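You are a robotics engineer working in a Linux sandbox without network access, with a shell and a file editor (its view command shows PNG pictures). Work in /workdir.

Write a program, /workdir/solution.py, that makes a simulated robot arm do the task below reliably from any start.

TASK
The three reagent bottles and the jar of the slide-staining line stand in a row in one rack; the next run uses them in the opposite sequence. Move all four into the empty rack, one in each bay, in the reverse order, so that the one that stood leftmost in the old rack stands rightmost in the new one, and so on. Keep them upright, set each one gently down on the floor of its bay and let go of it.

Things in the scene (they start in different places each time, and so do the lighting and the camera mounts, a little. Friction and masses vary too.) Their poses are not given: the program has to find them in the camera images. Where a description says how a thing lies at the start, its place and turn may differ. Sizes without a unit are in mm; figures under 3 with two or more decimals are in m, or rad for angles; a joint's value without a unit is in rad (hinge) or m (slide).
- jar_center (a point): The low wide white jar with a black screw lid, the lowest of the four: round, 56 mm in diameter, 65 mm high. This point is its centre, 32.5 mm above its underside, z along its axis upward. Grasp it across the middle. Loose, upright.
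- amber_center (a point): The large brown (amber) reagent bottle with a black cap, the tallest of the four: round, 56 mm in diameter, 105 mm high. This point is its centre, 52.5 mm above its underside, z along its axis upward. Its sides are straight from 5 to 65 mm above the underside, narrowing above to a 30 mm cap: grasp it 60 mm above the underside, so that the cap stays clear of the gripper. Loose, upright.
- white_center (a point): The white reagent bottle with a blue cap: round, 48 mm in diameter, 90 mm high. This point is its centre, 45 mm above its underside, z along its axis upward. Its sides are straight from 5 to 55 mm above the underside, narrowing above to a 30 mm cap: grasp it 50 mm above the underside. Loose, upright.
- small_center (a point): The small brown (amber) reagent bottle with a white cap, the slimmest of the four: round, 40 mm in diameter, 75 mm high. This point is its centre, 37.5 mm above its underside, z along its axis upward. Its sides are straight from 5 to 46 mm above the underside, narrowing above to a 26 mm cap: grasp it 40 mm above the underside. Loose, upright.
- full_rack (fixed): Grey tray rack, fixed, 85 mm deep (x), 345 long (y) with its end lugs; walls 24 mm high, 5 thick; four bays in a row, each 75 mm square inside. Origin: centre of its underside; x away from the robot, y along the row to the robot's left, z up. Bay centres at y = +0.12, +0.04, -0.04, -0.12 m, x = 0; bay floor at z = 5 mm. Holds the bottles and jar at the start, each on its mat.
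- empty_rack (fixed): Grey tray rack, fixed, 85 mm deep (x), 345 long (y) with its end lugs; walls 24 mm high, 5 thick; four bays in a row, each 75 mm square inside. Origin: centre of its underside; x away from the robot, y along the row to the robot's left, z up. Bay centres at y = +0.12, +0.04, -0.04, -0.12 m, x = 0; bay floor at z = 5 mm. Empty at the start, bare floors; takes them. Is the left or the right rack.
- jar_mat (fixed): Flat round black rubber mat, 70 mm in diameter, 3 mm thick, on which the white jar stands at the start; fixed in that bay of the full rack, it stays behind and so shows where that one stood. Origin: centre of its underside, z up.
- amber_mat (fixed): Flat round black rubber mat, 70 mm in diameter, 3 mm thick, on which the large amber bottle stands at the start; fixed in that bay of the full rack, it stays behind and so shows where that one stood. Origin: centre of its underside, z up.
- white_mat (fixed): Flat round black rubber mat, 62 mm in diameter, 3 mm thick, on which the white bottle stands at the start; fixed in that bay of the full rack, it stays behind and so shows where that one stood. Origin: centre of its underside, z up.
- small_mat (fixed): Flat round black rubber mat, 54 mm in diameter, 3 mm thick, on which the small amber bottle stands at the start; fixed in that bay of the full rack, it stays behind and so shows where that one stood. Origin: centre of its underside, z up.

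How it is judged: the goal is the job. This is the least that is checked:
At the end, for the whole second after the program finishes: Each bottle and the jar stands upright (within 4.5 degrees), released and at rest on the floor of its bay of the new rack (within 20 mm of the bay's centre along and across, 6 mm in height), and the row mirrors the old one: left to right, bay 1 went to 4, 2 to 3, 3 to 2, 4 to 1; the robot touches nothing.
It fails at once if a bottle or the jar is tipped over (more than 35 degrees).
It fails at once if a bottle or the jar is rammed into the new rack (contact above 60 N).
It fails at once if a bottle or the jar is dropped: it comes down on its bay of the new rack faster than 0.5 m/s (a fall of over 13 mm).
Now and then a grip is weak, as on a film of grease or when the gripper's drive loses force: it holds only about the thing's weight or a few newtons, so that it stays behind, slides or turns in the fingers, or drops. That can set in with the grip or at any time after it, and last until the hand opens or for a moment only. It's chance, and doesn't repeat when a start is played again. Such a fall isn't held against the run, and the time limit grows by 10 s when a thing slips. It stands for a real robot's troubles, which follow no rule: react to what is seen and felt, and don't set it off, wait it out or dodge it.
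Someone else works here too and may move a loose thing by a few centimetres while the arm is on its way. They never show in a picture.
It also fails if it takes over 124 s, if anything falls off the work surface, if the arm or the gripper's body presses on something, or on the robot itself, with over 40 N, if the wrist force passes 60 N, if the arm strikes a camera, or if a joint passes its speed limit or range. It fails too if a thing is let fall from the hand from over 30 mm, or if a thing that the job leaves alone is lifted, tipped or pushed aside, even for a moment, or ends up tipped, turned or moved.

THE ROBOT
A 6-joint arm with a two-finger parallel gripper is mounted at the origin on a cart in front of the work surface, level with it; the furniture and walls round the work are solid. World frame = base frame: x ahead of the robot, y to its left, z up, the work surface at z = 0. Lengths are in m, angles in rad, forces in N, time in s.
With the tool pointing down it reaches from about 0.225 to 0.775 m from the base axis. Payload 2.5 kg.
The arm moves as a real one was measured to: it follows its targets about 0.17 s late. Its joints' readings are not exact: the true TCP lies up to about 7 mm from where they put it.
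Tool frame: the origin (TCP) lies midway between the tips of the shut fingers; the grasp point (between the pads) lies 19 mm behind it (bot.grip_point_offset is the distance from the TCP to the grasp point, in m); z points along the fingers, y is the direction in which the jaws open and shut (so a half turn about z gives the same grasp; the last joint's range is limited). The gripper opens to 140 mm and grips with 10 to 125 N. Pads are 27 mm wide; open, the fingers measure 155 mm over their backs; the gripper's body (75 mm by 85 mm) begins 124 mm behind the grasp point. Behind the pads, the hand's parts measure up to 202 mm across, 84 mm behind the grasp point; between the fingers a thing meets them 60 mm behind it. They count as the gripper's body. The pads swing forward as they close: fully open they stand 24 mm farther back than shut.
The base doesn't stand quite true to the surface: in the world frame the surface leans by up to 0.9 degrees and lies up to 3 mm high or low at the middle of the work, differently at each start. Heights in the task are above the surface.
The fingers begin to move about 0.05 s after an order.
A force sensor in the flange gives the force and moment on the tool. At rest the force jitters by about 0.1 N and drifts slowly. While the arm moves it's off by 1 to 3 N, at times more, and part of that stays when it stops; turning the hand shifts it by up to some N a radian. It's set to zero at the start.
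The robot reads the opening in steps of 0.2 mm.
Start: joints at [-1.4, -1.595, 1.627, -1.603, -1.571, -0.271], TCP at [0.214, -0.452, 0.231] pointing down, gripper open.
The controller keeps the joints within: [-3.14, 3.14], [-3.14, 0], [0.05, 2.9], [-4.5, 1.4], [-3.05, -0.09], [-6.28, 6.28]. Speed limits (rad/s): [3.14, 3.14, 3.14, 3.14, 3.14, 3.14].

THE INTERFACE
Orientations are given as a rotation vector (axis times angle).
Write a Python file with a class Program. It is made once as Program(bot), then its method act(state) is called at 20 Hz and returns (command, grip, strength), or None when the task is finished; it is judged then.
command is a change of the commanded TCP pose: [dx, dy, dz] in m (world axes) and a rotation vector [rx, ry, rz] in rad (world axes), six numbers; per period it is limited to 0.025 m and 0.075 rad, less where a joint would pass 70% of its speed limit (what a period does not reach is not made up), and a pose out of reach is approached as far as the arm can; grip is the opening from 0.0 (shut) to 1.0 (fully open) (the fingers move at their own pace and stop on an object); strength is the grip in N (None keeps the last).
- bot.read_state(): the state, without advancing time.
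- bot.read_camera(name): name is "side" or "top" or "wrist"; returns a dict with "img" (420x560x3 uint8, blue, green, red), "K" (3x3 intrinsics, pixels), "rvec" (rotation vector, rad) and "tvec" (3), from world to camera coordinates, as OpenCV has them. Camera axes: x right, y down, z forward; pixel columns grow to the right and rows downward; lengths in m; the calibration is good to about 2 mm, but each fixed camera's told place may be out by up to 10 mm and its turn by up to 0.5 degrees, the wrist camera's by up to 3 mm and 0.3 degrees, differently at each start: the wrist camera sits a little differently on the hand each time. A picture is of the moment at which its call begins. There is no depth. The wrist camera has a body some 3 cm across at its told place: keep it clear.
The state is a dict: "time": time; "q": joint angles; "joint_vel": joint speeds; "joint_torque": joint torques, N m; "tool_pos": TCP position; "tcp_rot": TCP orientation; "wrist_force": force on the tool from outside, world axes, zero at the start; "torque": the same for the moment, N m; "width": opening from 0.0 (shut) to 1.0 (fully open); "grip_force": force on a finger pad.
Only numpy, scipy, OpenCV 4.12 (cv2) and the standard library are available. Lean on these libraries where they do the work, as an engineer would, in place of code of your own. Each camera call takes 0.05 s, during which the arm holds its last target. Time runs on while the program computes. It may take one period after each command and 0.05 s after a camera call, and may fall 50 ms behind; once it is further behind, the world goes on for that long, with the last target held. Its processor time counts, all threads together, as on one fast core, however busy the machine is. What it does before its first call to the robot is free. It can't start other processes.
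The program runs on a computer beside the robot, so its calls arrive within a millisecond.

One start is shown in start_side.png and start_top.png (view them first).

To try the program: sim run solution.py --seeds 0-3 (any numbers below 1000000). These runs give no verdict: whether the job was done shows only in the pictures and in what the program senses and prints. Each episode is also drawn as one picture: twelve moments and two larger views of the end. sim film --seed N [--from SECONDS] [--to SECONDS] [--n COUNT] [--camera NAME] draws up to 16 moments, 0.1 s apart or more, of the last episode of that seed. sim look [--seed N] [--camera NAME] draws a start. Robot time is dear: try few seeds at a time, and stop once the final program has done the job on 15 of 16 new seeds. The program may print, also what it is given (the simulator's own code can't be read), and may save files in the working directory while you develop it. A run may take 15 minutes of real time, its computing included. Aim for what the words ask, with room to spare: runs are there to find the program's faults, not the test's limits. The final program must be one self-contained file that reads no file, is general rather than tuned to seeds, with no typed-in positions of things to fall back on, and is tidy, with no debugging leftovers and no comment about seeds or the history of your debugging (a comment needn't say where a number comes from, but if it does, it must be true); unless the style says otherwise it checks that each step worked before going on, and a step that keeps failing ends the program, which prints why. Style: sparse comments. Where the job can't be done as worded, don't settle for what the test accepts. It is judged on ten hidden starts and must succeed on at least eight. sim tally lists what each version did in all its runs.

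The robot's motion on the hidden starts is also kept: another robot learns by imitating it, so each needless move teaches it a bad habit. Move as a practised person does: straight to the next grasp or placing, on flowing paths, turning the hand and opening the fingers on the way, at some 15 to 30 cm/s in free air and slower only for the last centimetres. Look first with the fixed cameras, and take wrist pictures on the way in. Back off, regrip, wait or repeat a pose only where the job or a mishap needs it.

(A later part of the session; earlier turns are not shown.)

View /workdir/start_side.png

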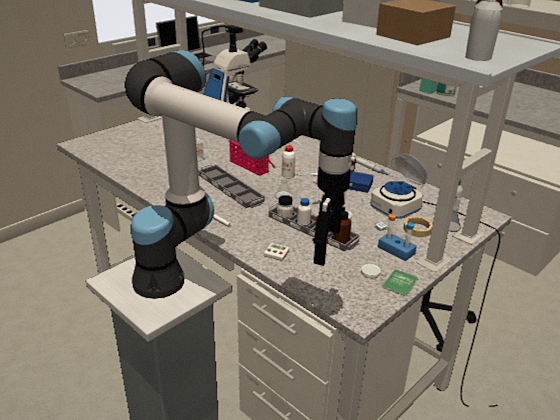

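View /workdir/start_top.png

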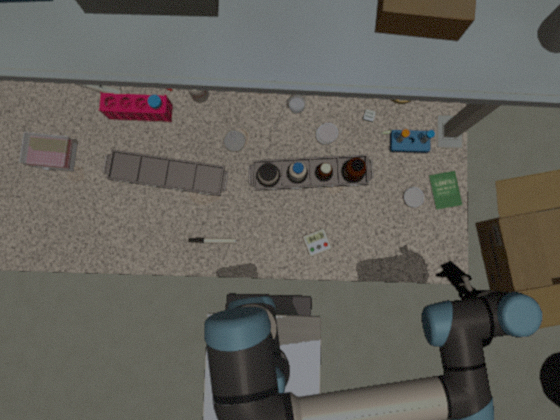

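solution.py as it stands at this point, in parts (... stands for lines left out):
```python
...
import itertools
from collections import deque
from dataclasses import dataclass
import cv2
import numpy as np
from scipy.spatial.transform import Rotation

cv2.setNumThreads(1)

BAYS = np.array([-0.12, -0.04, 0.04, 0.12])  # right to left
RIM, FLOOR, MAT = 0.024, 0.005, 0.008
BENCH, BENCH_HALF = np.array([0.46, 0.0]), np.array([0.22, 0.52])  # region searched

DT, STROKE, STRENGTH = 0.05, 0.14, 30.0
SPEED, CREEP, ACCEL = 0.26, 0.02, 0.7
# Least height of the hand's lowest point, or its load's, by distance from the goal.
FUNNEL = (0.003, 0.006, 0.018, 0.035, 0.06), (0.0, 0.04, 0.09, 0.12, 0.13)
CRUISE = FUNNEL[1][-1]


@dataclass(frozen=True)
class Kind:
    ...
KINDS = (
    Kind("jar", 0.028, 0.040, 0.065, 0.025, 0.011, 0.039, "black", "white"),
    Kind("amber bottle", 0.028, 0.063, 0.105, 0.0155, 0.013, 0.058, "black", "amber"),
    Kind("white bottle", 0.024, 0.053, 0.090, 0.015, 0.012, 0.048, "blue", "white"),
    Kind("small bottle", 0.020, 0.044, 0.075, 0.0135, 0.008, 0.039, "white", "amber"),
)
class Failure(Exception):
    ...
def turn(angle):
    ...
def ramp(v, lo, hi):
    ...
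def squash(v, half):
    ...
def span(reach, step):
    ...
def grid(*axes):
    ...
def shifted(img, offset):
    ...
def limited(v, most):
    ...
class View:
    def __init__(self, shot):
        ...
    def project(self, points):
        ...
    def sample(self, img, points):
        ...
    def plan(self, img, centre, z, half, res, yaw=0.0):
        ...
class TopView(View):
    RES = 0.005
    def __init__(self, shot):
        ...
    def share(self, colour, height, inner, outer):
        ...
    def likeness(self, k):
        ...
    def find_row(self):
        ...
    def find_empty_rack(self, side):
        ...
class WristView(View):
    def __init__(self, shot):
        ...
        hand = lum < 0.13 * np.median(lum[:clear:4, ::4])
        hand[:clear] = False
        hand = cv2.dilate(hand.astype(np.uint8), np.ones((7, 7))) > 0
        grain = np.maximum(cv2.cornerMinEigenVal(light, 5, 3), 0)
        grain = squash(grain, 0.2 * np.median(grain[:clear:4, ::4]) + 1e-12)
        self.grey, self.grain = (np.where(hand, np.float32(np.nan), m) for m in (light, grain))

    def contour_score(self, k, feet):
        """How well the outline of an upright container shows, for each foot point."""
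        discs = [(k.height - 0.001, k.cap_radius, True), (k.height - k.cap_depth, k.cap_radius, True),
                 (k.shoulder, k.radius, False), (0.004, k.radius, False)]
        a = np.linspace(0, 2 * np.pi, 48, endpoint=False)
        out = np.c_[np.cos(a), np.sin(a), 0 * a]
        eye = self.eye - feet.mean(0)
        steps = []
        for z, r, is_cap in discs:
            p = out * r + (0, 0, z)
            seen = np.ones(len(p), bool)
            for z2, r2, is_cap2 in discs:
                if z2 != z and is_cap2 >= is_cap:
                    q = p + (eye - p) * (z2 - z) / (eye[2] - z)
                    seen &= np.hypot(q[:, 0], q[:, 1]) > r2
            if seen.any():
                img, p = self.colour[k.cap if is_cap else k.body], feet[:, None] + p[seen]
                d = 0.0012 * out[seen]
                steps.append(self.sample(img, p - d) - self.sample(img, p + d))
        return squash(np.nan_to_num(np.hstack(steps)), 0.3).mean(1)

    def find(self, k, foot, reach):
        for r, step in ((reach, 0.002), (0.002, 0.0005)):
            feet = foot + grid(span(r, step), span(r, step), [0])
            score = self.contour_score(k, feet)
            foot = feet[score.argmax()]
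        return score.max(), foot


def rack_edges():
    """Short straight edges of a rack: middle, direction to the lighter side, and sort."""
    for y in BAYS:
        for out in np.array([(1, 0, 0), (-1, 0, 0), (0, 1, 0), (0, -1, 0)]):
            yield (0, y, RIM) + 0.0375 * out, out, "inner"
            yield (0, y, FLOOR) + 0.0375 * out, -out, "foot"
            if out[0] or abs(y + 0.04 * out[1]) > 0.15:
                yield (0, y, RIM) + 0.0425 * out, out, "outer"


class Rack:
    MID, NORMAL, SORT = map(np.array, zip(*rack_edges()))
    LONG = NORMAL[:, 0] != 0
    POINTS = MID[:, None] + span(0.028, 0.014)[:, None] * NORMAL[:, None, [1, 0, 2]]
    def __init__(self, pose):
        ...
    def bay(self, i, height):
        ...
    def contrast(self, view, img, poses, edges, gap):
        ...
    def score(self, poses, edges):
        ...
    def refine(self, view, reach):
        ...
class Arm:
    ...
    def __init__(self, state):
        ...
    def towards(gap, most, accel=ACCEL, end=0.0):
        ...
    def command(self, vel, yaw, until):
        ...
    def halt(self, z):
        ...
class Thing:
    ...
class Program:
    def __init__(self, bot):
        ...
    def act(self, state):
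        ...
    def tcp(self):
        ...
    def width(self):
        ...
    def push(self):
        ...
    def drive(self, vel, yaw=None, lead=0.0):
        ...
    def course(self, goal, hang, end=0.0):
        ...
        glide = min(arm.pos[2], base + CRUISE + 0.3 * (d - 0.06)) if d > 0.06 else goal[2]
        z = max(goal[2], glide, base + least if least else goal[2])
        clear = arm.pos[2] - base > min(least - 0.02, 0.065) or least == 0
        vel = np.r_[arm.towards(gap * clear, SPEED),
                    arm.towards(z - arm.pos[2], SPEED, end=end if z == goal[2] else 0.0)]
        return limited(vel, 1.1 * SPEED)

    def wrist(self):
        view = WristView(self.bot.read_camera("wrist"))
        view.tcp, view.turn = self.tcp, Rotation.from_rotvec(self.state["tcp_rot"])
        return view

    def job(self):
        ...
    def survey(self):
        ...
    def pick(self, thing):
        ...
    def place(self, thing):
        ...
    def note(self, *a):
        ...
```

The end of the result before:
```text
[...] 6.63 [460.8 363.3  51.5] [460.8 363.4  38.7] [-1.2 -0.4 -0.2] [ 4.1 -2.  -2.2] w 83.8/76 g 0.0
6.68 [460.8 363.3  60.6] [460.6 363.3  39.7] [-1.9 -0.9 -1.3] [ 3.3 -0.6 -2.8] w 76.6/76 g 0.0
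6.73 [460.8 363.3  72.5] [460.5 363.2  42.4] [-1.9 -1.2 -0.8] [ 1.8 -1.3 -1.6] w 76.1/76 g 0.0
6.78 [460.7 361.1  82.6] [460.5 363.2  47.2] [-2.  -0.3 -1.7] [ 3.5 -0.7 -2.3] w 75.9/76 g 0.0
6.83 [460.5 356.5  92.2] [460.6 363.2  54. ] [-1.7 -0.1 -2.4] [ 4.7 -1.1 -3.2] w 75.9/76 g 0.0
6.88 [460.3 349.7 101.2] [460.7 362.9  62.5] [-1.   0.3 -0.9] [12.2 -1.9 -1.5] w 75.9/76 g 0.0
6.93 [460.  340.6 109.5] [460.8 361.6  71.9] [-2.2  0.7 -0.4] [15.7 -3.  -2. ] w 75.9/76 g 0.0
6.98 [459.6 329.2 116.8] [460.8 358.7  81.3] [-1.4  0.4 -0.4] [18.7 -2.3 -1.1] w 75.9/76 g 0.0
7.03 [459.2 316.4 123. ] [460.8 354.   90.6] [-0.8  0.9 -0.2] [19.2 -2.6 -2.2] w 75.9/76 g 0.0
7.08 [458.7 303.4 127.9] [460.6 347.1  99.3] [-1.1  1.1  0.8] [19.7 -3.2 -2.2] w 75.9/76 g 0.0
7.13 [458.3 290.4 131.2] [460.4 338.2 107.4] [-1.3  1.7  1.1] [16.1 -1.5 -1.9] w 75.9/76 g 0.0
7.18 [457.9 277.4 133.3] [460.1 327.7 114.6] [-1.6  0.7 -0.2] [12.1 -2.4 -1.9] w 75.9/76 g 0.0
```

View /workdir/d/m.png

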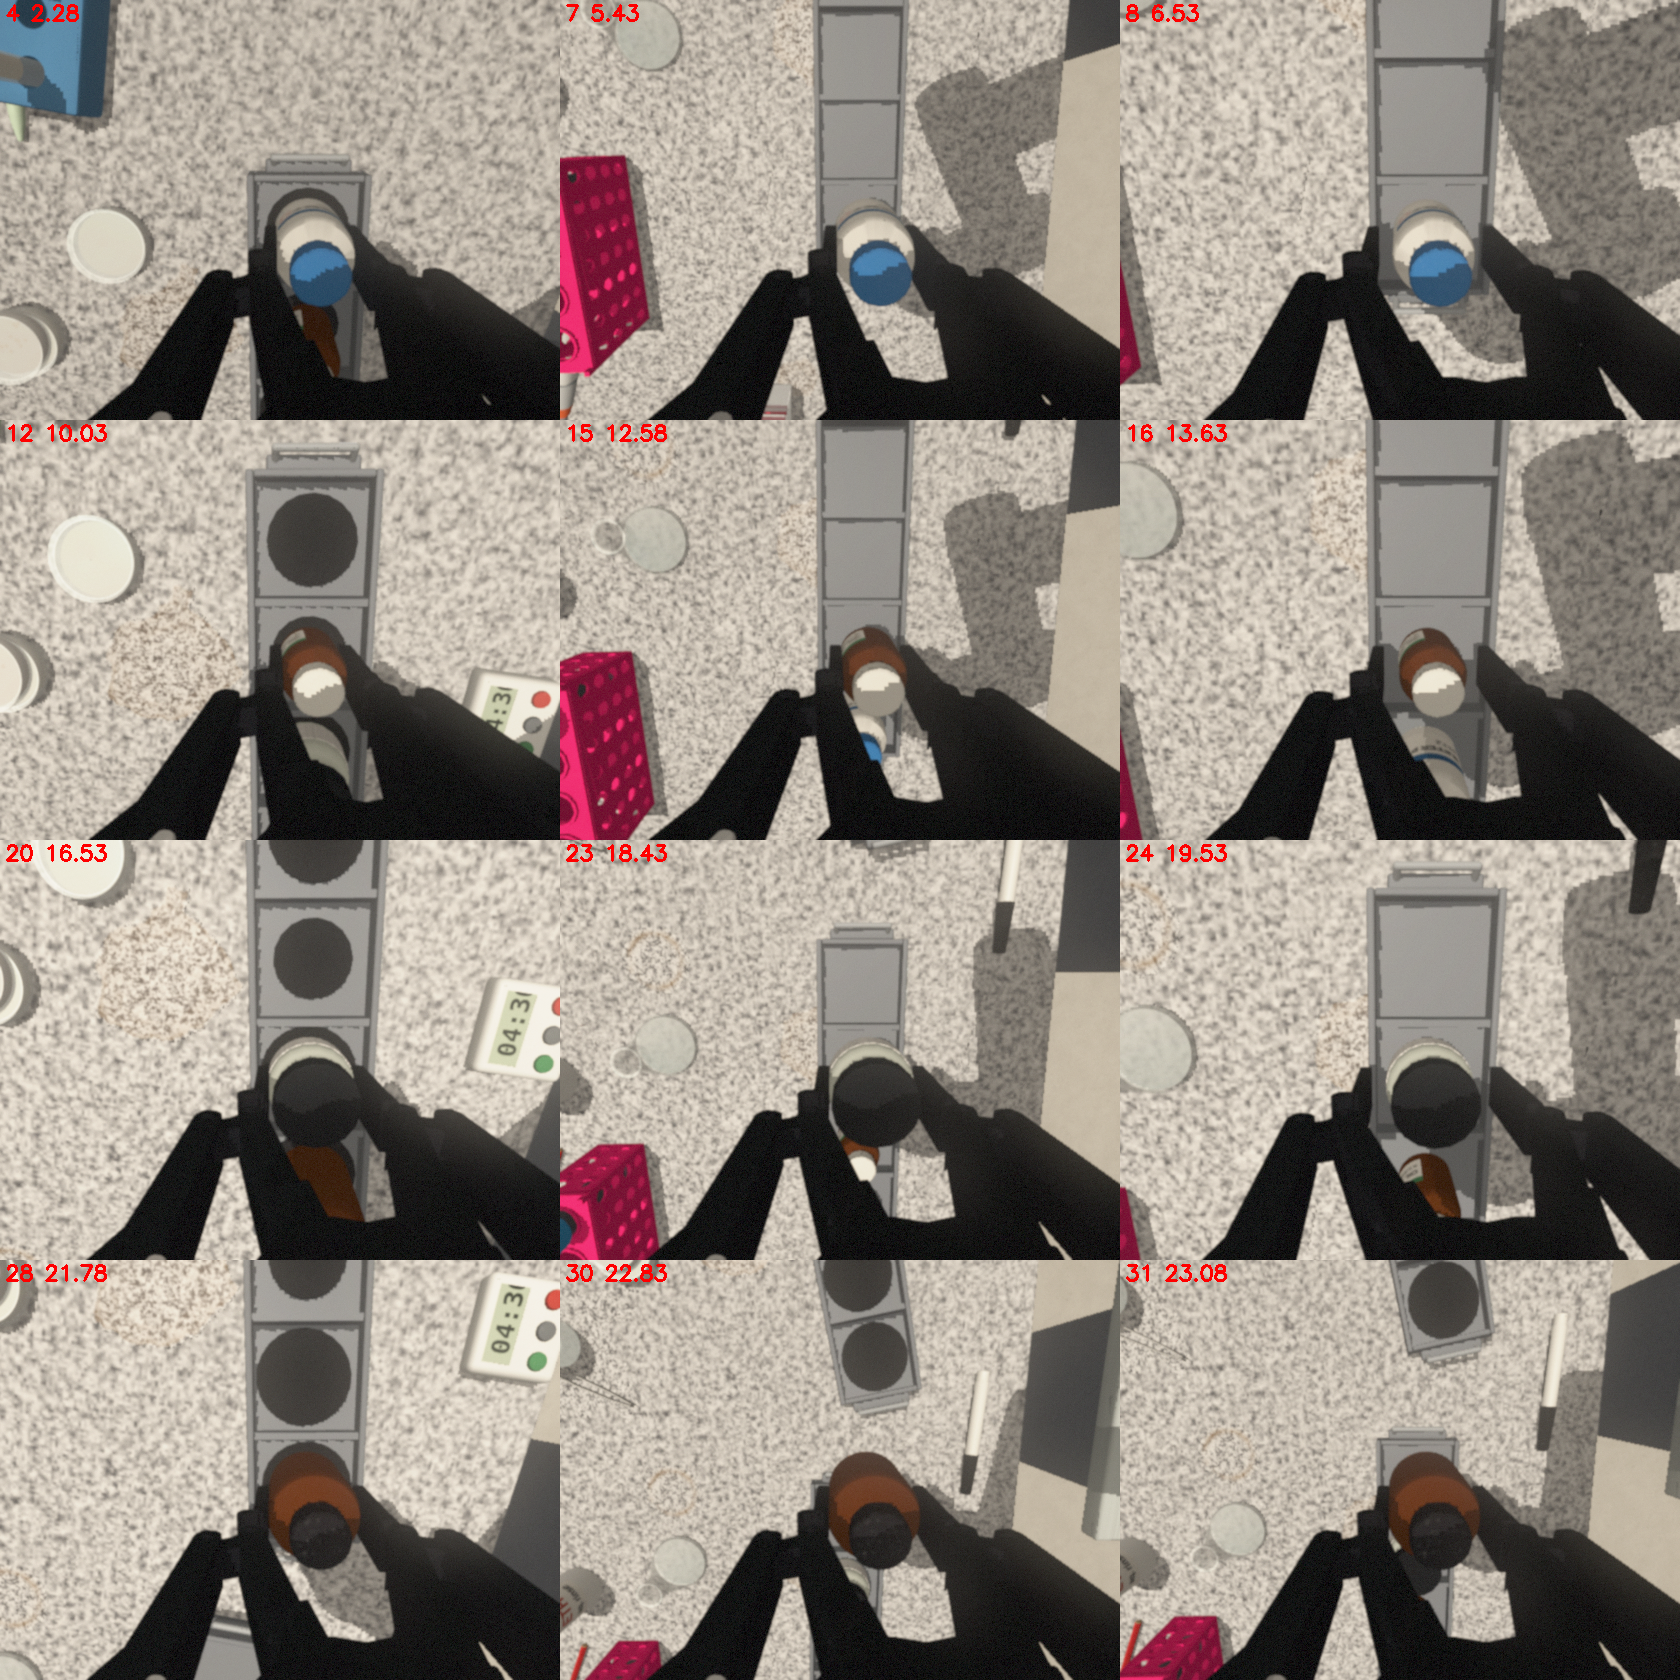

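```bash
cd /workdir; python3 - <<'E'
s=open('solution.py').read()
s=s.replace("DT, STROKE, STRENGTH = 0.05, 0.14, 30.0","DT, STROKE, STRENGTH = 0.05, 0.14, 20.0").replace("0.26, 0.02, 0.7","0.26, 0.014, 0.7")
s=s.replace('''    def contour_score(self, k, feet):
        """How well the outline of an upright container shows, for each foot point."""''','''    def contour_score(self, k, feet, lean=np.eye(3)):
        """How well the outline of a container shows, for each foot point."""''')
s=s.replace("eye = self.eye - feet.mean(0)","eye = (self.eye - feet.mean(0)) @ lean")
s=s.replace('''feet[:, None] + p[seen]
                d = 0.0012 * out[seen]''','''feet[:, None] + p[seen] @ lean.T
                d = 0.0012 * out[seen] @ lean.T''')
s=s.replace('''        return score.max(), foot

''','''        return score.max(), foot

    def find_held(self, k, tcp, jaws):
        """Score, foot and tilt of a container that may have slid or turned between the pads."""
        best = -1, None, 0.0
        for tilt in sorted(span(0.24, 0.06), key=abs):
            lean = Rotation.from_rotvec(tilt * jaws).as_matrix()
            side, drop = grid(span(0.0045, 0.0015), np.arange(0.008, k.height + 0.015, 0.0015)).T
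            feet = tcp + (0, 0, 0.025) + side[:, None] * jaws - drop[:, None] * lean[:, 2]
            score = self.contour_score(k, feet, lean) - 0.25 * abs(tilt)
            if score.max() > best[0]:
                best = score.max(), feet[score.argmax()], tilt
        return best

''')
s=s[:s.index("    def wrist(self):")]+'''    def glance(self, vel, yaw):
        """Takes a wrist picture on the move, commanding ahead to bridge the pause."""
        yield self.drive(vel, yaw, DT / 2)
        return WristView(self.bot.read_camera("wrist"))

    def job(self):
        things = self.survey()
        # Working from the right keeps the wrist camera's side of both racks free.
        for thing in things:
            thing.foot = self.old.bay(thing.start, MAT)
            yield from self.pick(thing)
            yield from self.place(thing)
        goal = np.r_[self.arm.pos[:2], CRUISE]
        while abs(self.tcp[2] - goal[2]) > 0.003:
            yield self.drive(self.course(goal, 0))

    def survey(self):
        for _ in range(3):
            top = TopView(self.bot.read_camera("top"))
            row_score, old, order = top.find_row()
            rack_score, new = top.find_empty_rack(-np.sign(old[1]))
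            self.note("survey", row_score, rack_score, old, new, [k.name for k in order])
            if row_score > 0.5 and rack_score > 0.6:
                self.old, self.new = Rack(old), Rack(new)
                return [Thing(kind, i, self.old.bay(i, MAT)) for i, kind in enumerate(order)]
        raise Failure("the top camera does not show the filled rack and the empty one")

    def pick(self, thing):
        arm, k = self.arm, thing.kind
        lift = k.grasp - self.bot.grip_point_offset
        looks = [0.2, 0.12]
        while True:
            goal = thing.foot + (0, 0, lift)
            vel = self.course(goal, 0)
            far = np.linalg.norm((goal - self.tcp)[:2])
            left = far + self.tcp[2] - goal[2]
            if self.tcp[2] > 0.08:
                arm.opening = 2 * k.radius + 0.036
            if looks and far < 0.065 and left < looks[0]:
                looks.pop(0)
                view = yield from self.glance(vel, self.old.pose[3])
                score, foot = view.find(k, thing.foot, 0.036)
                self.note("find", k.name, score, foot - thing.foot)
                if score > 0.3:
                    if not self.old.known:
                        self.old.guess = self.old.pose + np.r_[(foot - self.old.bay(thing.start, 0))[:2], 0, 0]
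                    self.old.refine(view, (0.004, 0.003, 0.015) if self.old.known else (0.012, 0.009, 0.06))
                    self.note("old", self.old.pose, self.old.quality)
                    foot[2] = self.old.pose[2] + MAT
                    thing.foot = view.find(k, foot, 0.004)[1]
                continue
            if left < 0.005:
                break
            yield self.drive(vel, self.old.pose[3])
        arm.opening = 0.0
        for _ in range(20):
            yield self.drive(self.course(goal, 0))
            if self.state["grip_force"] > 0.6 * arm.strength:
                break
        self.note("closed", self.width, self.state["grip_force"])

    def place(self, thing):
        arm, k, bay = self.arm, thing.kind, 3 - thing.start
        hang = arm.pos[2] - thing.foot[2]
        held = self.width
        looks = [0.085, 0.03] if self.new.known else [0.15, 0.085, 0.03]
        due = self.state["time"] + 0.3
        while True:
            goal = self.new.bay(bay, FLOOR + hang + 0.006)
            vel = self.course(goal, hang, CREEP)
            far = np.linalg.norm((goal - self.tcp)[:2])
            yaw = self.new.pose[3] if self.tcp[2] - hang > 0.04 else None
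            near = looks and far < looks[0] and (self.tcp[2] - hang > 0.09 or far < 0.03)
            if near or self.state["time"] > due and far > 0.03:
                view = yield from self.glance(vel, yaw)
                due = self.state["time"] + 0.6
                jaws = Rotation.from_rotvec(self.state["tcp_rot"]).apply((0, 1, 0))
                score, foot, tilt = view.find_held(k, self.tcp, jaws)
                self.note("held", score, self.tcp - foot - (0, 0, hang), tilt, self.width, self.state["grip_force"])
                if near:
                    looks.pop(0)
                    if thing.start == 0:
                        self.new.refine(view, (0.006, 0.006, 0.015) if self.new.known else (0.05, 0.035, 0.06))
                        self.note("new", self.new.pose, self.new.quality)
                continue
            if far < 0.02 and arm.pos[2] < goal[2] + 0.001:
                break
            if self.width < held - 0.004:
                self.note("LOST")
                for _ in range(8):
                    yield self.drive((0, 0, 0))
                    yield self.drive((0, 0, 0))
                    self.bot.read_camera("wrist")
                self.bot.read_camera("top")
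                self.bot.read_camera("side")
                raise Failure("lost")
            yield self.drive(vel, yaw)
        while self.push() < 3.5 and self.tcp[2] > goal[2] - 0.02:
            yield self.drive(np.r_[arm.towards((goal - arm.pos)[:2], CREEP), -CREEP])
        self.note("touch", self.tcp[2] - goal[2] + 0.006, self.push())
        arm.opening = 2 * k.radius + 0.03
        yield arm.halt(self.tcp[2])
        while self.width < 2 * k.radius + 0.012:
            yield self.drive((0, 0, 0))
        view = WristView(self.bot.read_camera("wrist"))
        score, foot = view.find(k, self.new.bay(bay, FLOOR), 0.02)
        self.note("placed", score, foot - self.new.bay(bay, FLOOR))
        if bay:
            self.new.refine(view, (0.004, 0.003, 0.015))
            self.note("new", self.new.pose, self.new.quality)

    def note(self, *a):
        pass
'''
open('solution.py','w').write(s)
E
cat > go.sh <<'E'
cat solution.py hook.py > dev.py; sim run dev.py --seeds $1 | tee d/last.out
for k in $(grep -o 'key [0-9]*' d/last.out | cut -d' ' -f2); do echo "== $k"; grep -E "${2:-.}" d/run_$k.txt; done
E
bash go.sh 20-25
```

```text
seed 20: ran (25.15 s, 0.1 s of it while the program computed)
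  peaks (forces smoothed over 0.04 s; joint_speed as a share of its limit): {'wrist_N': 22.01, 'joint_speed': 0.4}
  printed:
    key 72895401
seed 21: stopped at 18.96 s: the force at the wrist passed 60 N (18.96 s, 0.07 s of it while the program computed)
  peaks (forces smoothed over 0.04 s; joint_speed as a share of its limit): {'wrist_N': 60.2, 'joint_speed': 0.39}
seed 22: ran (28.62 s, 0.07 s of it while the program computed)
  peaks (forces smoothed over 0.04 s; joint_speed as a share of its limit): {'wrist_N': 22.91, 'joint_speed': 0.39}
  printed:
    key 78954757
seed 23: ran (32.92 s, 0.07 s of it while the program computed)
  peaks (forces smoothed over 0.04 s; joint_speed as a share of its limit): {'wrist_N': 17.26, 'joint_speed': 0.38}
  printed:
    key 70404249
seed 24: ran (25.22 s, 0.07 s of it while the program computed)
  peaks (forces smoothed over 0.04 s; joint_speed as a share of its limit): {'wrist_N': 29.39, 'joint_speed': 0.4}
  printed:
    Stopped: lost
    key 71129181
seed 25: ran (27.63 s, 0.08 s of it while the program computed)
  peaks (forces smoothed over 0.04 s; joint_speed as a share of its limit): {'wrist_N': 20.12, 'joint_speed': 0.38}
  printed:
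    key 82641234
seed 20 drawn, picture: /workdir/pics/film_14_20.png
seed 21 drawn, picture: /workdir/pics/film_14_21.png
seed 22 drawn, picture: /workdir/pics/film_14_22.png
seed 23 drawn, picture: /workdir/pics/film_14_23.png
seed 24 drawn, picture: /workdir/pics/film_14_24.png
seed 25 drawn, picture: /workdir/pics/film_14_25.png
6 run
== 72895401
0.00 #0 survey 0.7547 0.9353 [ 560. -160.    0.    0.] [400.  124.6   0.  183.3] ['small bottle', 'amber bottle', 'jar', 'white bottle']
1.75 #1 find small bottle 0.2955 [7.5 8.  0. ]
1.90 #2 find small bottle 0.4785 [ 7.  12.5  0. ]
1.90 #2 old [ 564.2 -152.5    5.5   31.5] [93. 13.]
2.65 #2 closed 0.0381 19.7842
3.00 #3 held 0.5733 [ 2.9  2.7 -1.3] 0.0600 0.0381 19.6654
3.70 #4 held 0.5427 [1.5 0.3 0.3] 0.0000 0.0381 19.6732
4.40 #5 held 0.5639 [ 1.5  0.3 -1.2] 0.0000 0.0381 19.6647
4.90 #6 held 0.5572 [ 1.5  0.3 -1.2] 0.0000 0.0381 19.6632
4.90 #6 new [408.6 135.1   0.5 201.3] [79. 28.]
5.20 #7 held 0.5568 [1.5 0.3 0.3] 0.0000 0.0381 19.6635
5.20 #7 new [409.5 135.8   2.  195.3] [78. 57.]
5.40 #8 held 0.5494 [1.5 0.3 0.3] 0.0000 0.0381 19.6685
5.40 #8 new [409.5 135.8   2.  195.3] [79. 83.]
6.75 #8 touch -0.0037 12.6728
6.90 #9 placed 0.6501 [-1. -1.  0.]
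6.90 #9 new [409.5 135.8   2.  195.3] [82. 71.]
9.20 #10 find amber bottle 0.5167 [-1.5  0.5  0. ]
9.20 #10 old [ 566.7 -153.6    6.5    9. ] [90. 41.]
9.35 #11 find amber bottle 0.4595 [-0.5  1.   0. ]
9.35 #11 old [ 567.1 -153.4    9.    10.5] [90. 68.]
10.05 #11 closed 0.0535 20.1749
10.45 #12 held 0.4309 [ 1.5 -3.8 -0.8] -0.0600 0.0535 20.1396
11.10 #13 held 0.5102 [ 2.2 -3.5 -0.8] -0.0600 0.0535 20.1515
11.80 #14 held 0.5147 [ 2.2 -3.4 -0.8] -0.0600 0.0535 20.1405
11.95 #15 held 0.5116 [ 2.2 -3.4 -0.8] -0.0600 0.0535 20.1385
12.20 #16 held 0.4904 [ 2.2 -3.4 -0.8] -0.0600 0.0535 20.1477
13.15 #16 touch 0.0018 9.1711
13.30 #17 placed 0.5029 [-1. -2.  0.]
13.30 #17 new [409.  135.7   5.  193.8] [86. 65.]
14.95 #18 find jar 0.5393 [-2.5 -0.5  0. ]
14.95 #18 old [ 567.4 -153.4    9.    12. ] [87. 83.]
15.10 #19 find jar 0.6042 [ 0.  -0.5  0. ]
15.10 #19 old [ 567.4 -152.9    9.     9. ] [88. 82.]
15.85 #19 closed 0.0544 19.3618
16.25 #20 held 0.6224 [1.5 0.  1.8] 0.0000 0.0542 20.1667
16.95 #21 held 0.5177 [1.5 0.3 1.8] 0.0000 0.0542 20.1716
17.20 #22 held 0.5883 [1.5 0.3 1.8] 0.0000 0.0542 20.1718
17.45 #23 held 0.5636 [1.5 0.3 1.8] 0.0000 0.0542 20.1822
18.50 #23 touch 0.0002 19.1147
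18.65 #24 placed 0.6374 [-1.  0.  0.]
18.65 #24 new [409.1 135.5   5.  193.8] [88. 58.]
19.80 #25 find white bottle 0.6705 [-1.5  2.   0. ]
19.80 #25 old [ 567.4 -152.9    7.5   12. ] [92. 75.]
19.95 #26 find white bottle 0.6719 [-0.5 -0.5  0. ]
19.95 #26 old [ 567.4 -152.9    7.5   12. ] [96. 70.]
20.70 #26 closed 0.0460 19.4657
21.10 #27 held 0.6951 [1.5 0.  0.3] 0.0000 0.0460 19.8559
21.60 #28 held 0.5948 [3.  0.5 0.3] 0.0000 0.0460 19.8478
21.85 #29 held 0.6232 [ 1.5  0.3 -1.2] 0.0000 0.0460 19.8621
22.85 #29 touch 0.0007 4.6817
23.00 #30 placed 0.6251 [-2.  -0.5  0. ]
== 78954757
0.00 #0 survey 0.8392 1.7130 [ 485.  -155.     0.    43.6] [380.2 310.2   0.  130.9] ['white bottle', 'jar', 'amber bottle', 'small bottle']
1.48 #1 find white bottle 0.4620 [7.5 0.5 0. ]
1.48 #1 old [ 490.  -154.6    0.    69.1] [97. 12.]
1.68 #2 find white bottle 0.6212 [0. 1. 0.]
1.68 #2 old [ 490.5 -154.8    3.    66.1] [98. 24.]
2.42 #2 closed 0.0467 19.5137
2.77 #3 held 0.7093 [ 1.5  0.1 -1.2] 0.0000 0.0465 19.8999
3.48 #4 held 0.6497 [1.5 0.2 0.3] 0.0000 0.0465 19.9101
4.17 #5 held 0.5299 [ 1.9 -2.8 -4.3] -0.0600 0.0465 19.9076
4.83 #6 held 0.5700 [ 1.9 -2.8 -4.3] -0.0600 0.0465 19.9066
5.33 #7 held 0.5560 [ 1.9 -2.8 -4.3] -0.0600 0.0465 19.9073
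5.33 #7 new [386.8 320.1   6.  138.4] [76. 26.]
5.62 #8 held 0.5579 [ 1.9 -2.8 -4.3] -0.0600 0.0465 19.9053
5.62 #8 new [386.7 320.6   0.8 139.9] [73. 53.]
5.83 #9 held 0.5386 [ 1.9 -2.8 -4.3] -0.0600 0.0465 19.9085
5.83 #9 new [386.7 320.6   0.8 139.9] [72. 78.]
6.88 #9 touch 0.0006 8.3068
7.03 #10 placed 0.5364 [-2.  -0.5  0. ]
7.03 #10 new [386.6 321.1   2.2 139.9] [76. 70.]
9.88 #11 find jar 0.5770 [0. 1. 0.]
9.88 #11 old [ 491.9 -155.8    2.    61.6] [92. 51.]
10.03 #12 find jar 0.6465 [ 0.  -0.5  0. ]
10.03 #12 old [ 492.  -154.2    5.2   66.1] [99. 59.]
10.78 #12 closed 0.0540 19.8223
11.18 #13 held 0.4488 [1.5 0.1 1.8] 0.0000 0.0539 20.2439
11.88 #14 held 0.5227 [1.5 0.2 1.8] 0.0000 0.0539 20.2534
12.57 #15 held 0.4130 [ 2.2 -5.  -1.5] -0.1200 0.0539 20.2501
13.22 #16 held 0.3940 [ 2.2 -5.  -1.5] -0.1200 0.0539 20.2500
13.38 #17 held 0.4203 [1.5 0.2 1.8] 0.0000 0.0539 20.2577
13.57 #18 held 0.4627 [1.5 0.2 1.8] 0.0000 0.0539 20.2659
14.47 #18 touch 0.0019 15.5377
14.62 #19 placed 0.6091 [-1.5  0.5  0. ]
14.62 #19 new [386.5 321.9   4.8 136.9] [84. 62.]
16.93 #20 find amber bottle 0.5750 [0.  0.5 0. ]
16.93 #20 old [ 492.5 -154.     4.5   64.6] [96. 77.]
17.07 #21 find amber bottle 0.6707 [-0.5 -0.5  0. ]
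17.07 #21 old [ 492.5 -154.     5.2   66.1] [95. 75.]
17.73 #21 closed 0.0530 19.6383
18.12 #22 held 0.6616 [1.5 0.1 2.3] 0.0000 0.0528 20.2022
18.82 #23 held 0.6965 [1.5 0.2 2.3] 0.0000 0.0528 20.2214
19.52 #24 held 0.6908 [1.5 0.2 2.3] 0.0000 0.0528 20.2131
19.68 #25 held 0.6946 [1.5 0.2 2.3] 0.0000 0.0528 20.2161
19.88 #26 held 0.6680 [1.5 0.2 2.3] 0.0000 0.0528 20.2276
20.93 #26 touch 0.0002 10.3905
21.07 #27 placed 0.6858 [-1. -1.  0.]
21.07 #27 new [386.1 321.    3.  141.4] [97. 53.]
22.62 #28 find small bottle 0.7441 [1. 2. 0.]
22.62 #28 old [ 492.9 -152.4    2.    67.6] [91. 72.]
22.82 #29 find small bottle 0.6016 [ 0.5 -1.   0. ]
22.82 #29 old [ 493.2 -152.2    2.8   63.1] [96. 66.]
23.57 #29 closed 0.0374 19.6458
23.98 #30 held 0.5213 [3.  0.2 1.8] 0.0000 0.0373 19.7015
24.68 #31 held 0.5558 [3.  0.4 0.3] 0.0000 0.0373 19.7017
24.93 #32 held 0.6030 [ 1.5  0.2 -1.2] 0.0000 0.0373 19.7019
25.12 #33 held 0.5961 [ 1.5  0.2 -1.2] 0.0000 0.0373 19.7068
26.27 #33 touch -0.0006 19.3591
26.43 #34 placed 0.6523 [-1.  0.  0.]
== 70404249
0.00 #0 survey 0.7683 1.2697 [ 490.   295.     0.  -130.9] [ 377.4 -297.8    0.  -157.1] ['amber bottle', 'jar', 'white bottle', 'small bottle']
2.82 #1 find amber bottle 0.5647 [-7. 12.  0.]
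2.82 #1 old [ 485.1  300.4    3.8 -150.4] [93. 11.]
2.97 #2 find amber bottle 0.6032 [0. 0. 0.]
2.97 #2 old [ 484.8  296.4    7.3 -148.9] [87. 26.]
3.72 #2 closed 0.0542 18.8953
4.12 #3 held 0.5942 [ 1.5 -0.2 -2.2] 0.0000 0.0540 20.1083
4.77 #4 held 0.6186 [ 1.5 -0.2 -0.7] 0.0000 0.0540 20.1134
5.27 #5 held 0.6642 [ 1.5 -0.2 -0.7] 0.0000 0.0540 20.1117
5.27 #5 new [ 383.8 -287.1    5.2 -140.6] [99. 12.]
5.47 #6 held 0.6556 [ 1.5 -0.2 -0.7] 0.0000 0.0540 20.1159
5.47 #6 new [ 386.6 -287.5    8.8 -113.6] [104.  30.]
5.72 #7 held 0.6734 [ 1.5 -0.2 -0.7] 0.0000 0.0540 20.1220
5.72 #7 new [ 386.6 -288.     9.5 -113.6] [106.  48.]
6.72 #7 touch 0.0003 15.4056
6.87 #8 placed 0.6970 [-1.5  0.5  0. ]
6.87 #8 new [ 386.8 -288.3   10.8 -112.1] [104.  52.]
8.87 #9 find jar 0.6079 [1.5 8.5 0. ]
8.87 #9 old [ 486.4  304.1    7.8 -153.4] [98. 45.]
9.12 #10 find jar 0.6097 [-0.5  0.   0. ]
9.12 #10 old [ 486.4  303.8    8.3 -151.9] [100.  58.]
9.87 #10 closed 0.0542 19.0424
10.27 #11 held 0.5828 [ 1.5 -0.2  0.3] 0.0000 0.0540 20.2315
10.97 #12 held 0.3376 [ 3.  -0.3  3.3] 0.0000 0.0540 20.2391
11.62 #13 held 0.3775 [ 0.9 -5.2 -3. ] -0.1200 0.0540 20.2375
12.22 #14 held 0.4895 [ 1.5 -0.2  0.3] 0.0000 0.0540 20.2395
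12.47 #15 held 0.3672 [ 1.5 -0.2  1.8] 0.0000 0.0540 20.2529
13.42 #15 touch 0.0013 5.2468
13.57 #16 placed 0.5503 [-2.  1.  0.]
13.57 #16 new [ 386.4 -287.5   11.3 -112.1] [105.  51.]
16.27 #17 find white bottle 0.6529 [-1.5  1.   0. ]
16.27 #17 old [ 486.2  304.4    7.5 -151.9] [100.  74.]
16.42 #18 find white bottle 0.6613 [0. 0. 0.]
16.42 #18 old [ 485.9  304.4    6.5 -151.9] [99. 83.]
17.17 #18 closed 0.0462 19.4243
17.57 #19 held 0.7103 [ 1.5 -0.2 -1.2] 0.0000 0.0460 19.8588
18.27 #20 held 0.5956 [ 1.5 -0.2 -1.2] 0.0000 0.0460 19.8659
18.97 #21 held 0.5523 [ 1.2 -3.1 -4.3] -0.0600 0.0460 19.8661
19.67 #22 held 0.5803 [ 3.  -0.3  1.8] 0.0000 0.0460 19.8672
20.17 #23 held 0.5939 [ 1.2 -3.1 -4.3] -0.0600 0.0460 19.8666
20.37 #24 held 0.5960 [ 1.5 -0.2 -1.2] 0.0000 0.0460 19.8723
21.42 #24 touch 0.0001 4.7607
21.57 #25 placed 0.5544 [-2.   0.5  0. ]
21.57 #25 new [ 386.6 -287.5   12.8 -115.1] [96. 53.]
24.87 #26 find small bottle 0.5947 [-1.   0.5  0. ]
24.87 #26 old [ 486.   304.6    7.3 -153.4] [99. 86.]
25.02 #27 find small bottle 0.6381 [0. 0. 0.]
25.02 #27 old [ 486.   305.1    7.3 -154.9] [103.  80.]
25.77 #27 closed 0.0388 19.8056
26.17 #28 held 0.5871 [ 1.5 -0.2  0.3] 0.0000 0.0388 19.6930
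26.87 #29 held 0.6056 [ 1.5 -0.2 -1.2] 0.0000 0.0388 19.6892
27.57 #30 held 0.5907 [ 1.5 -0.2 -1.2] 0.0000 0.0388 19.6864
28.27 #31 held 0.5661 [ 1.5 -0.2  0.3] 0.0000 0.0388 19.6857
28.97 #32 held 0.6428 [ 1.5 -0.2  0.3] 0.0000 0.0388 19.6853
29.37 #33 held 0.6091 [ 1.5 -0.2 -1.2] 0.0000 0.0388 19.6847
29.62 #34 held 0.6275 [ 1.5 -0.2  0.3] 0.0000 0.0388 19.6852
30.62 #34 touch 0.0003 5.8682
30.77 #35 placed 0.6613 [-1.  0.  0.]
== 71129181
0.00 #0 survey 0.8134 1.7110 [ 545. -115.    0.    0.] [ 534.8  259.2    0.  -183.3] ['jar', 'amber bottle', 'small bottle', 'white bottle']
1.72 #1 find jar 0.5333 [ 16.5 -19.5   0. ]
1.72 #1 old [ 561.  -134.     2.8   -1.5] [85. 12.]
1.97 #2 find jar 0.6468 [ 0.  -0.5  0. ]
1.97 #2 old [ 560.9 -144.8    2.5    9. ] [84. 24.]
2.77 #2 closed 0.0545 19.4836
3.17 #3 held 0.4594 [0.  0.  3.3] 0.0000 0.0545 20.2597
3.87 #4 held 0.4343 [-0.8 -4.8 -4.5] -0.1200 0.0545 20.2683
4.52 #5 held 0.3992 [-0.9 -5.  -3. ] -0.1200 0.0545 20.2668
5.22 #6 held 0.4451 [-0.9 -4.8 -4.5] -0.1200 0.0545 20.2663
5.37 #7 held 0.4389 [-0.9 -5.  -3. ] -0.1200 0.0545 20.2652
5.37 #7 new [ 556.2  246.6    8.  -154.8] [99. 21.]
5.52 #8 held 0.4181 [-0.9 -5.  -3. ] -0.1200 0.0545 20.2604
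5.52 #8 new [ 556.5  247.     8.8 -157.8] [99. 41.]
5.77 #9 held 0.4360 [-0.8 -5.2 -1.5] -0.1200 0.0545 20.2791
5.77 #9 new [ 556.6  247.     9.3 -157.8] [99. 60.]
6.72 #9 touch 0.0019 12.2099
6.87 #10 placed 0.4424 [0.5 2.  0. ]
6.87 #10 new [ 556.8  248.    10.8 -154.8] [100.  54.]
9.37 #11 find amber bottle 0.6290 [-1.5  8.5  0. ]
9.37 #11 old [ 561.9 -137.2    3.5    7.5] [89. 52.]
9.52 #12 find amber bottle 0.6050 [-0.5  0.5  0. ]
9.52 #12 old [ 561.9 -135.7    3.5    7.5] [94. 64.]
10.27 #12 closed 0.0544 19.5671
10.67 #13 held 0.6244 [-1.5 -0.  -0.7] 0.0000 0.0544 20.1308
11.37 #14 held 0.6637 [-1.5  0.2 -0.7] 0.0000 0.0544 20.1391
12.07 #15 held 0.6572 [-1.5  0.2 -0.7] 0.0000 0.0544 20.1379
12.42 #16 held 0.6562 [-1.5  0.2 -0.7] 0.0000 0.0544 20.1418
12.67 #17 held 0.6302 [-1.5  0.2 -0.7] 0.0000 0.0544 20.1466
13.77 #17 touch -0.0009 11.1263
13.92 #18 placed 0.6047 [ 1.  -0.5  0. ]
13.92 #18 new [ 556.8  248.2   10.  -154.8] [101.  52.]
15.72 #19 find small bottle 0.6877 [-2.  2.  0.]
15.72 #19 old [ 562.4 -135.7    5.    10.5] [95. 82.]
15.87 #20 find small bottle 0.6904 [-0.5  0.   0. ]
15.87 #20 old [ 562.4 -134.5    4.2    9. ] [96. 79.]
16.62 #20 closed 0.0381 19.9136
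17.02 #21 held 0.6449 [0.  0.  1.8] 0.0000 0.0380 13.4425
17.72 #22 held 0.5165 [-0.4 -2.9  3.2] -0.0600 0.0381 12.3316
18.17 #23 held 0.5843 [ 0.   0.  -4.2] 0.0000 0.0381 12.3319
18.37 #24 held 0.5983 [0.  0.  0.3] 0.0000 0.0381 12.3325
19.87 #24 touch -0.0053 10.0750
20.02 #25 placed 0.5800 [1.5 1.  0. ]
20.02 #25 new [ 556.5  247.5   11.3 -156.3] [100.  48.]
21.27 #26 find white bottle 0.6413 [1. 1. 0.]
21.27 #26 old [ 563.2 -134.7    5.     6. ] [97. 73.]
21.42 #27 find white bottle 0.6876 [-0.5  0.   0. ]
21.42 #27 old [ 563.2 -134.5    5.7    7.5] [100.  67.]
22.17 #27 closed 0.0458 19.2290
22.57 #28 held 0.4967 [ 0.   0.  43.8] 0.0000 0.0311 16.4491
22.57 #28 LOST
== 82641234
0.00 #0 survey 0.7648 1.2465 [485.  125.    0.  -43.6] [ 409.4 -276.9    0.   130.9] ['small bottle', 'jar', 'amber bottle', 'white bottle']
2.28 #1 find small bottle 0.5670 [11.5  6.5  0. ]
2.28 #1 old [498.1 128.4   2.3 -48.1] [79. 11.]
2.48 #2 find small bottle 0.6630 [1.  0.5 0. ]
2.48 #2 old [498.2 129.2   1.5 -46.6] [87. 22.]
3.28 #2 closed 0.0383 20.0749
3.68 #3 held 0.6920 [ 0.   0.  -1.2] 0.0000 0.0383 19.6880
4.13 #4 held 0.6353 [ 0.   0.  -1.2] 0.0000 0.0383 19.6961
4.13 #4 new [ 448.  -276.4    5.5   97.9] [107.  12.]
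4.33 #5 held 0.5693 [ 0.   0.  -5.7] 0.0000 0.0383 19.6973
4.33 #5 new [ 450.4 -276.6    6.2  117.4] [107.  27.]
4.58 #6 held 0.5691 [0.  0.  3.3] 0.0000 0.0383 19.7005
4.58 #6 new [ 449.2 -276.5    4.   115.9] [105.  46.]
5.78 #6 touch -0.0011 17.8561
5.93 #7 placed 0.6855 [ 1.5 -0.5  0. ]
5.93 #7 new [ 449.2 -276.5    6.2  120.4] [102.  49.]
7.33 #8 find jar 0.5758 [ 2.  -0.5  0. ]
7.33 #8 old [498.8 129.3   3.8 -45.1] [88. 42.]
7.48 #9 find jar 0.5861 [-0.5  0.   0. ]
7.48 #9 old [498.4 129.    0.  -40.6] [95. 53.]
8.28 #9 closed 0.0544 19.9494
8.68 #10 held 0.4841 [ 0.   0.  -2.7] 0.0000 0.0544 20.2873
9.33 #11 held 0.4445 [-0.3  2.5 -2.8] 0.0600 0.0544 20.2978
9.93 #12 held 0.5495 [-1.5 -0.2 -2.7] 0.0000 0.0544 20.2917
10.13 #13 held 0.4790 [ 0.3 -2.7  0.2] -0.0600 0.0539 22.5201
11.13 #13 touch 0.0009 12.6666
11.28 #14 placed 0.6384 [ 1.5 -0.5  0. ]
11.28 #14 new [ 448.7 -276.5    5.5  117.4] [101.  53.]
13.28 #15 find amber bottle 0.5794 [2.5 0.5 0. ]
13.28 #15 old [499.4 129.3   2.3 -45.1] [98. 69.]
13.43 #16 find amber bottle 0.5727 [-0.5  0.   0. ]
13.43 #16 old [499.5 129.5   0.8 -43.6] [94. 79.]
14.13 #16 closed 0.0540 19.5335
14.53 #17 held 0.6560 [-1.5  0.1 -3.7] 0.0000 0.0540 20.2267
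15.23 #18 held 0.6411 [-1.5 -0.2 -3.7] 0.0000 0.0540 20.2355
15.93 #19 held 0.6313 [-1.1 -3.6 -6.8] -0.0600 0.0540 20.2334
16.38 #20 held 0.6205 [-1.5 -0.2 -2.2] 0.0000 0.0540 20.2321
16.63 #21 held 0.6277 [-1.5 -0.2 -3.7] 0.0000 0.0540 20.2377
17.78 #21 touch -0.0016 14.3591
17.93 #22 placed 0.6558 [1.5 0.5 0. ]
17.93 #22 new [ 447.9 -276.6    5.5  115.9] [98. 52.]
20.48 #23 find white bottle 0.6695 [0. 4. 0.]
20.48 #23 old [500.  129.7   1.5 -42.1] [93. 85.]
20.63 #24 find white bottle 0.6936 [0.  0.5 0. ]
20.63 #24 old [500.5 130.    3.8 -43.6] [94. 79.]
21.38 #24 closed 0.0467 19.7523
21.78 #25 held 0.7026 [0.  0.  0.3] 0.0000 0.0465 19.8754
22.48 #26 held 0.6267 [-1.5 -0.2 -2.7] 0.0000 0.0465 19.8849
23.18 #27 held 0.5746 [-1.2 -3.1 -5.8] -0.0600 0.0465 19.8807
23.88 #28 held 0.6309 [0.  0.  0.3] 0.0000 0.0465 19.8796
24.23 #29 held 0.6884 [ 0.   0.  -1.2] 0.0000 0.0465 19.8816
24.48 #30 held 0.6187 [-1.2 -3.1 -5.8] -0.0600 0.0465 19.8837
25.38 #30 touch 0.0022 11.8164
25.53 #31 placed 0.5984 [1. 1. 0.]
```

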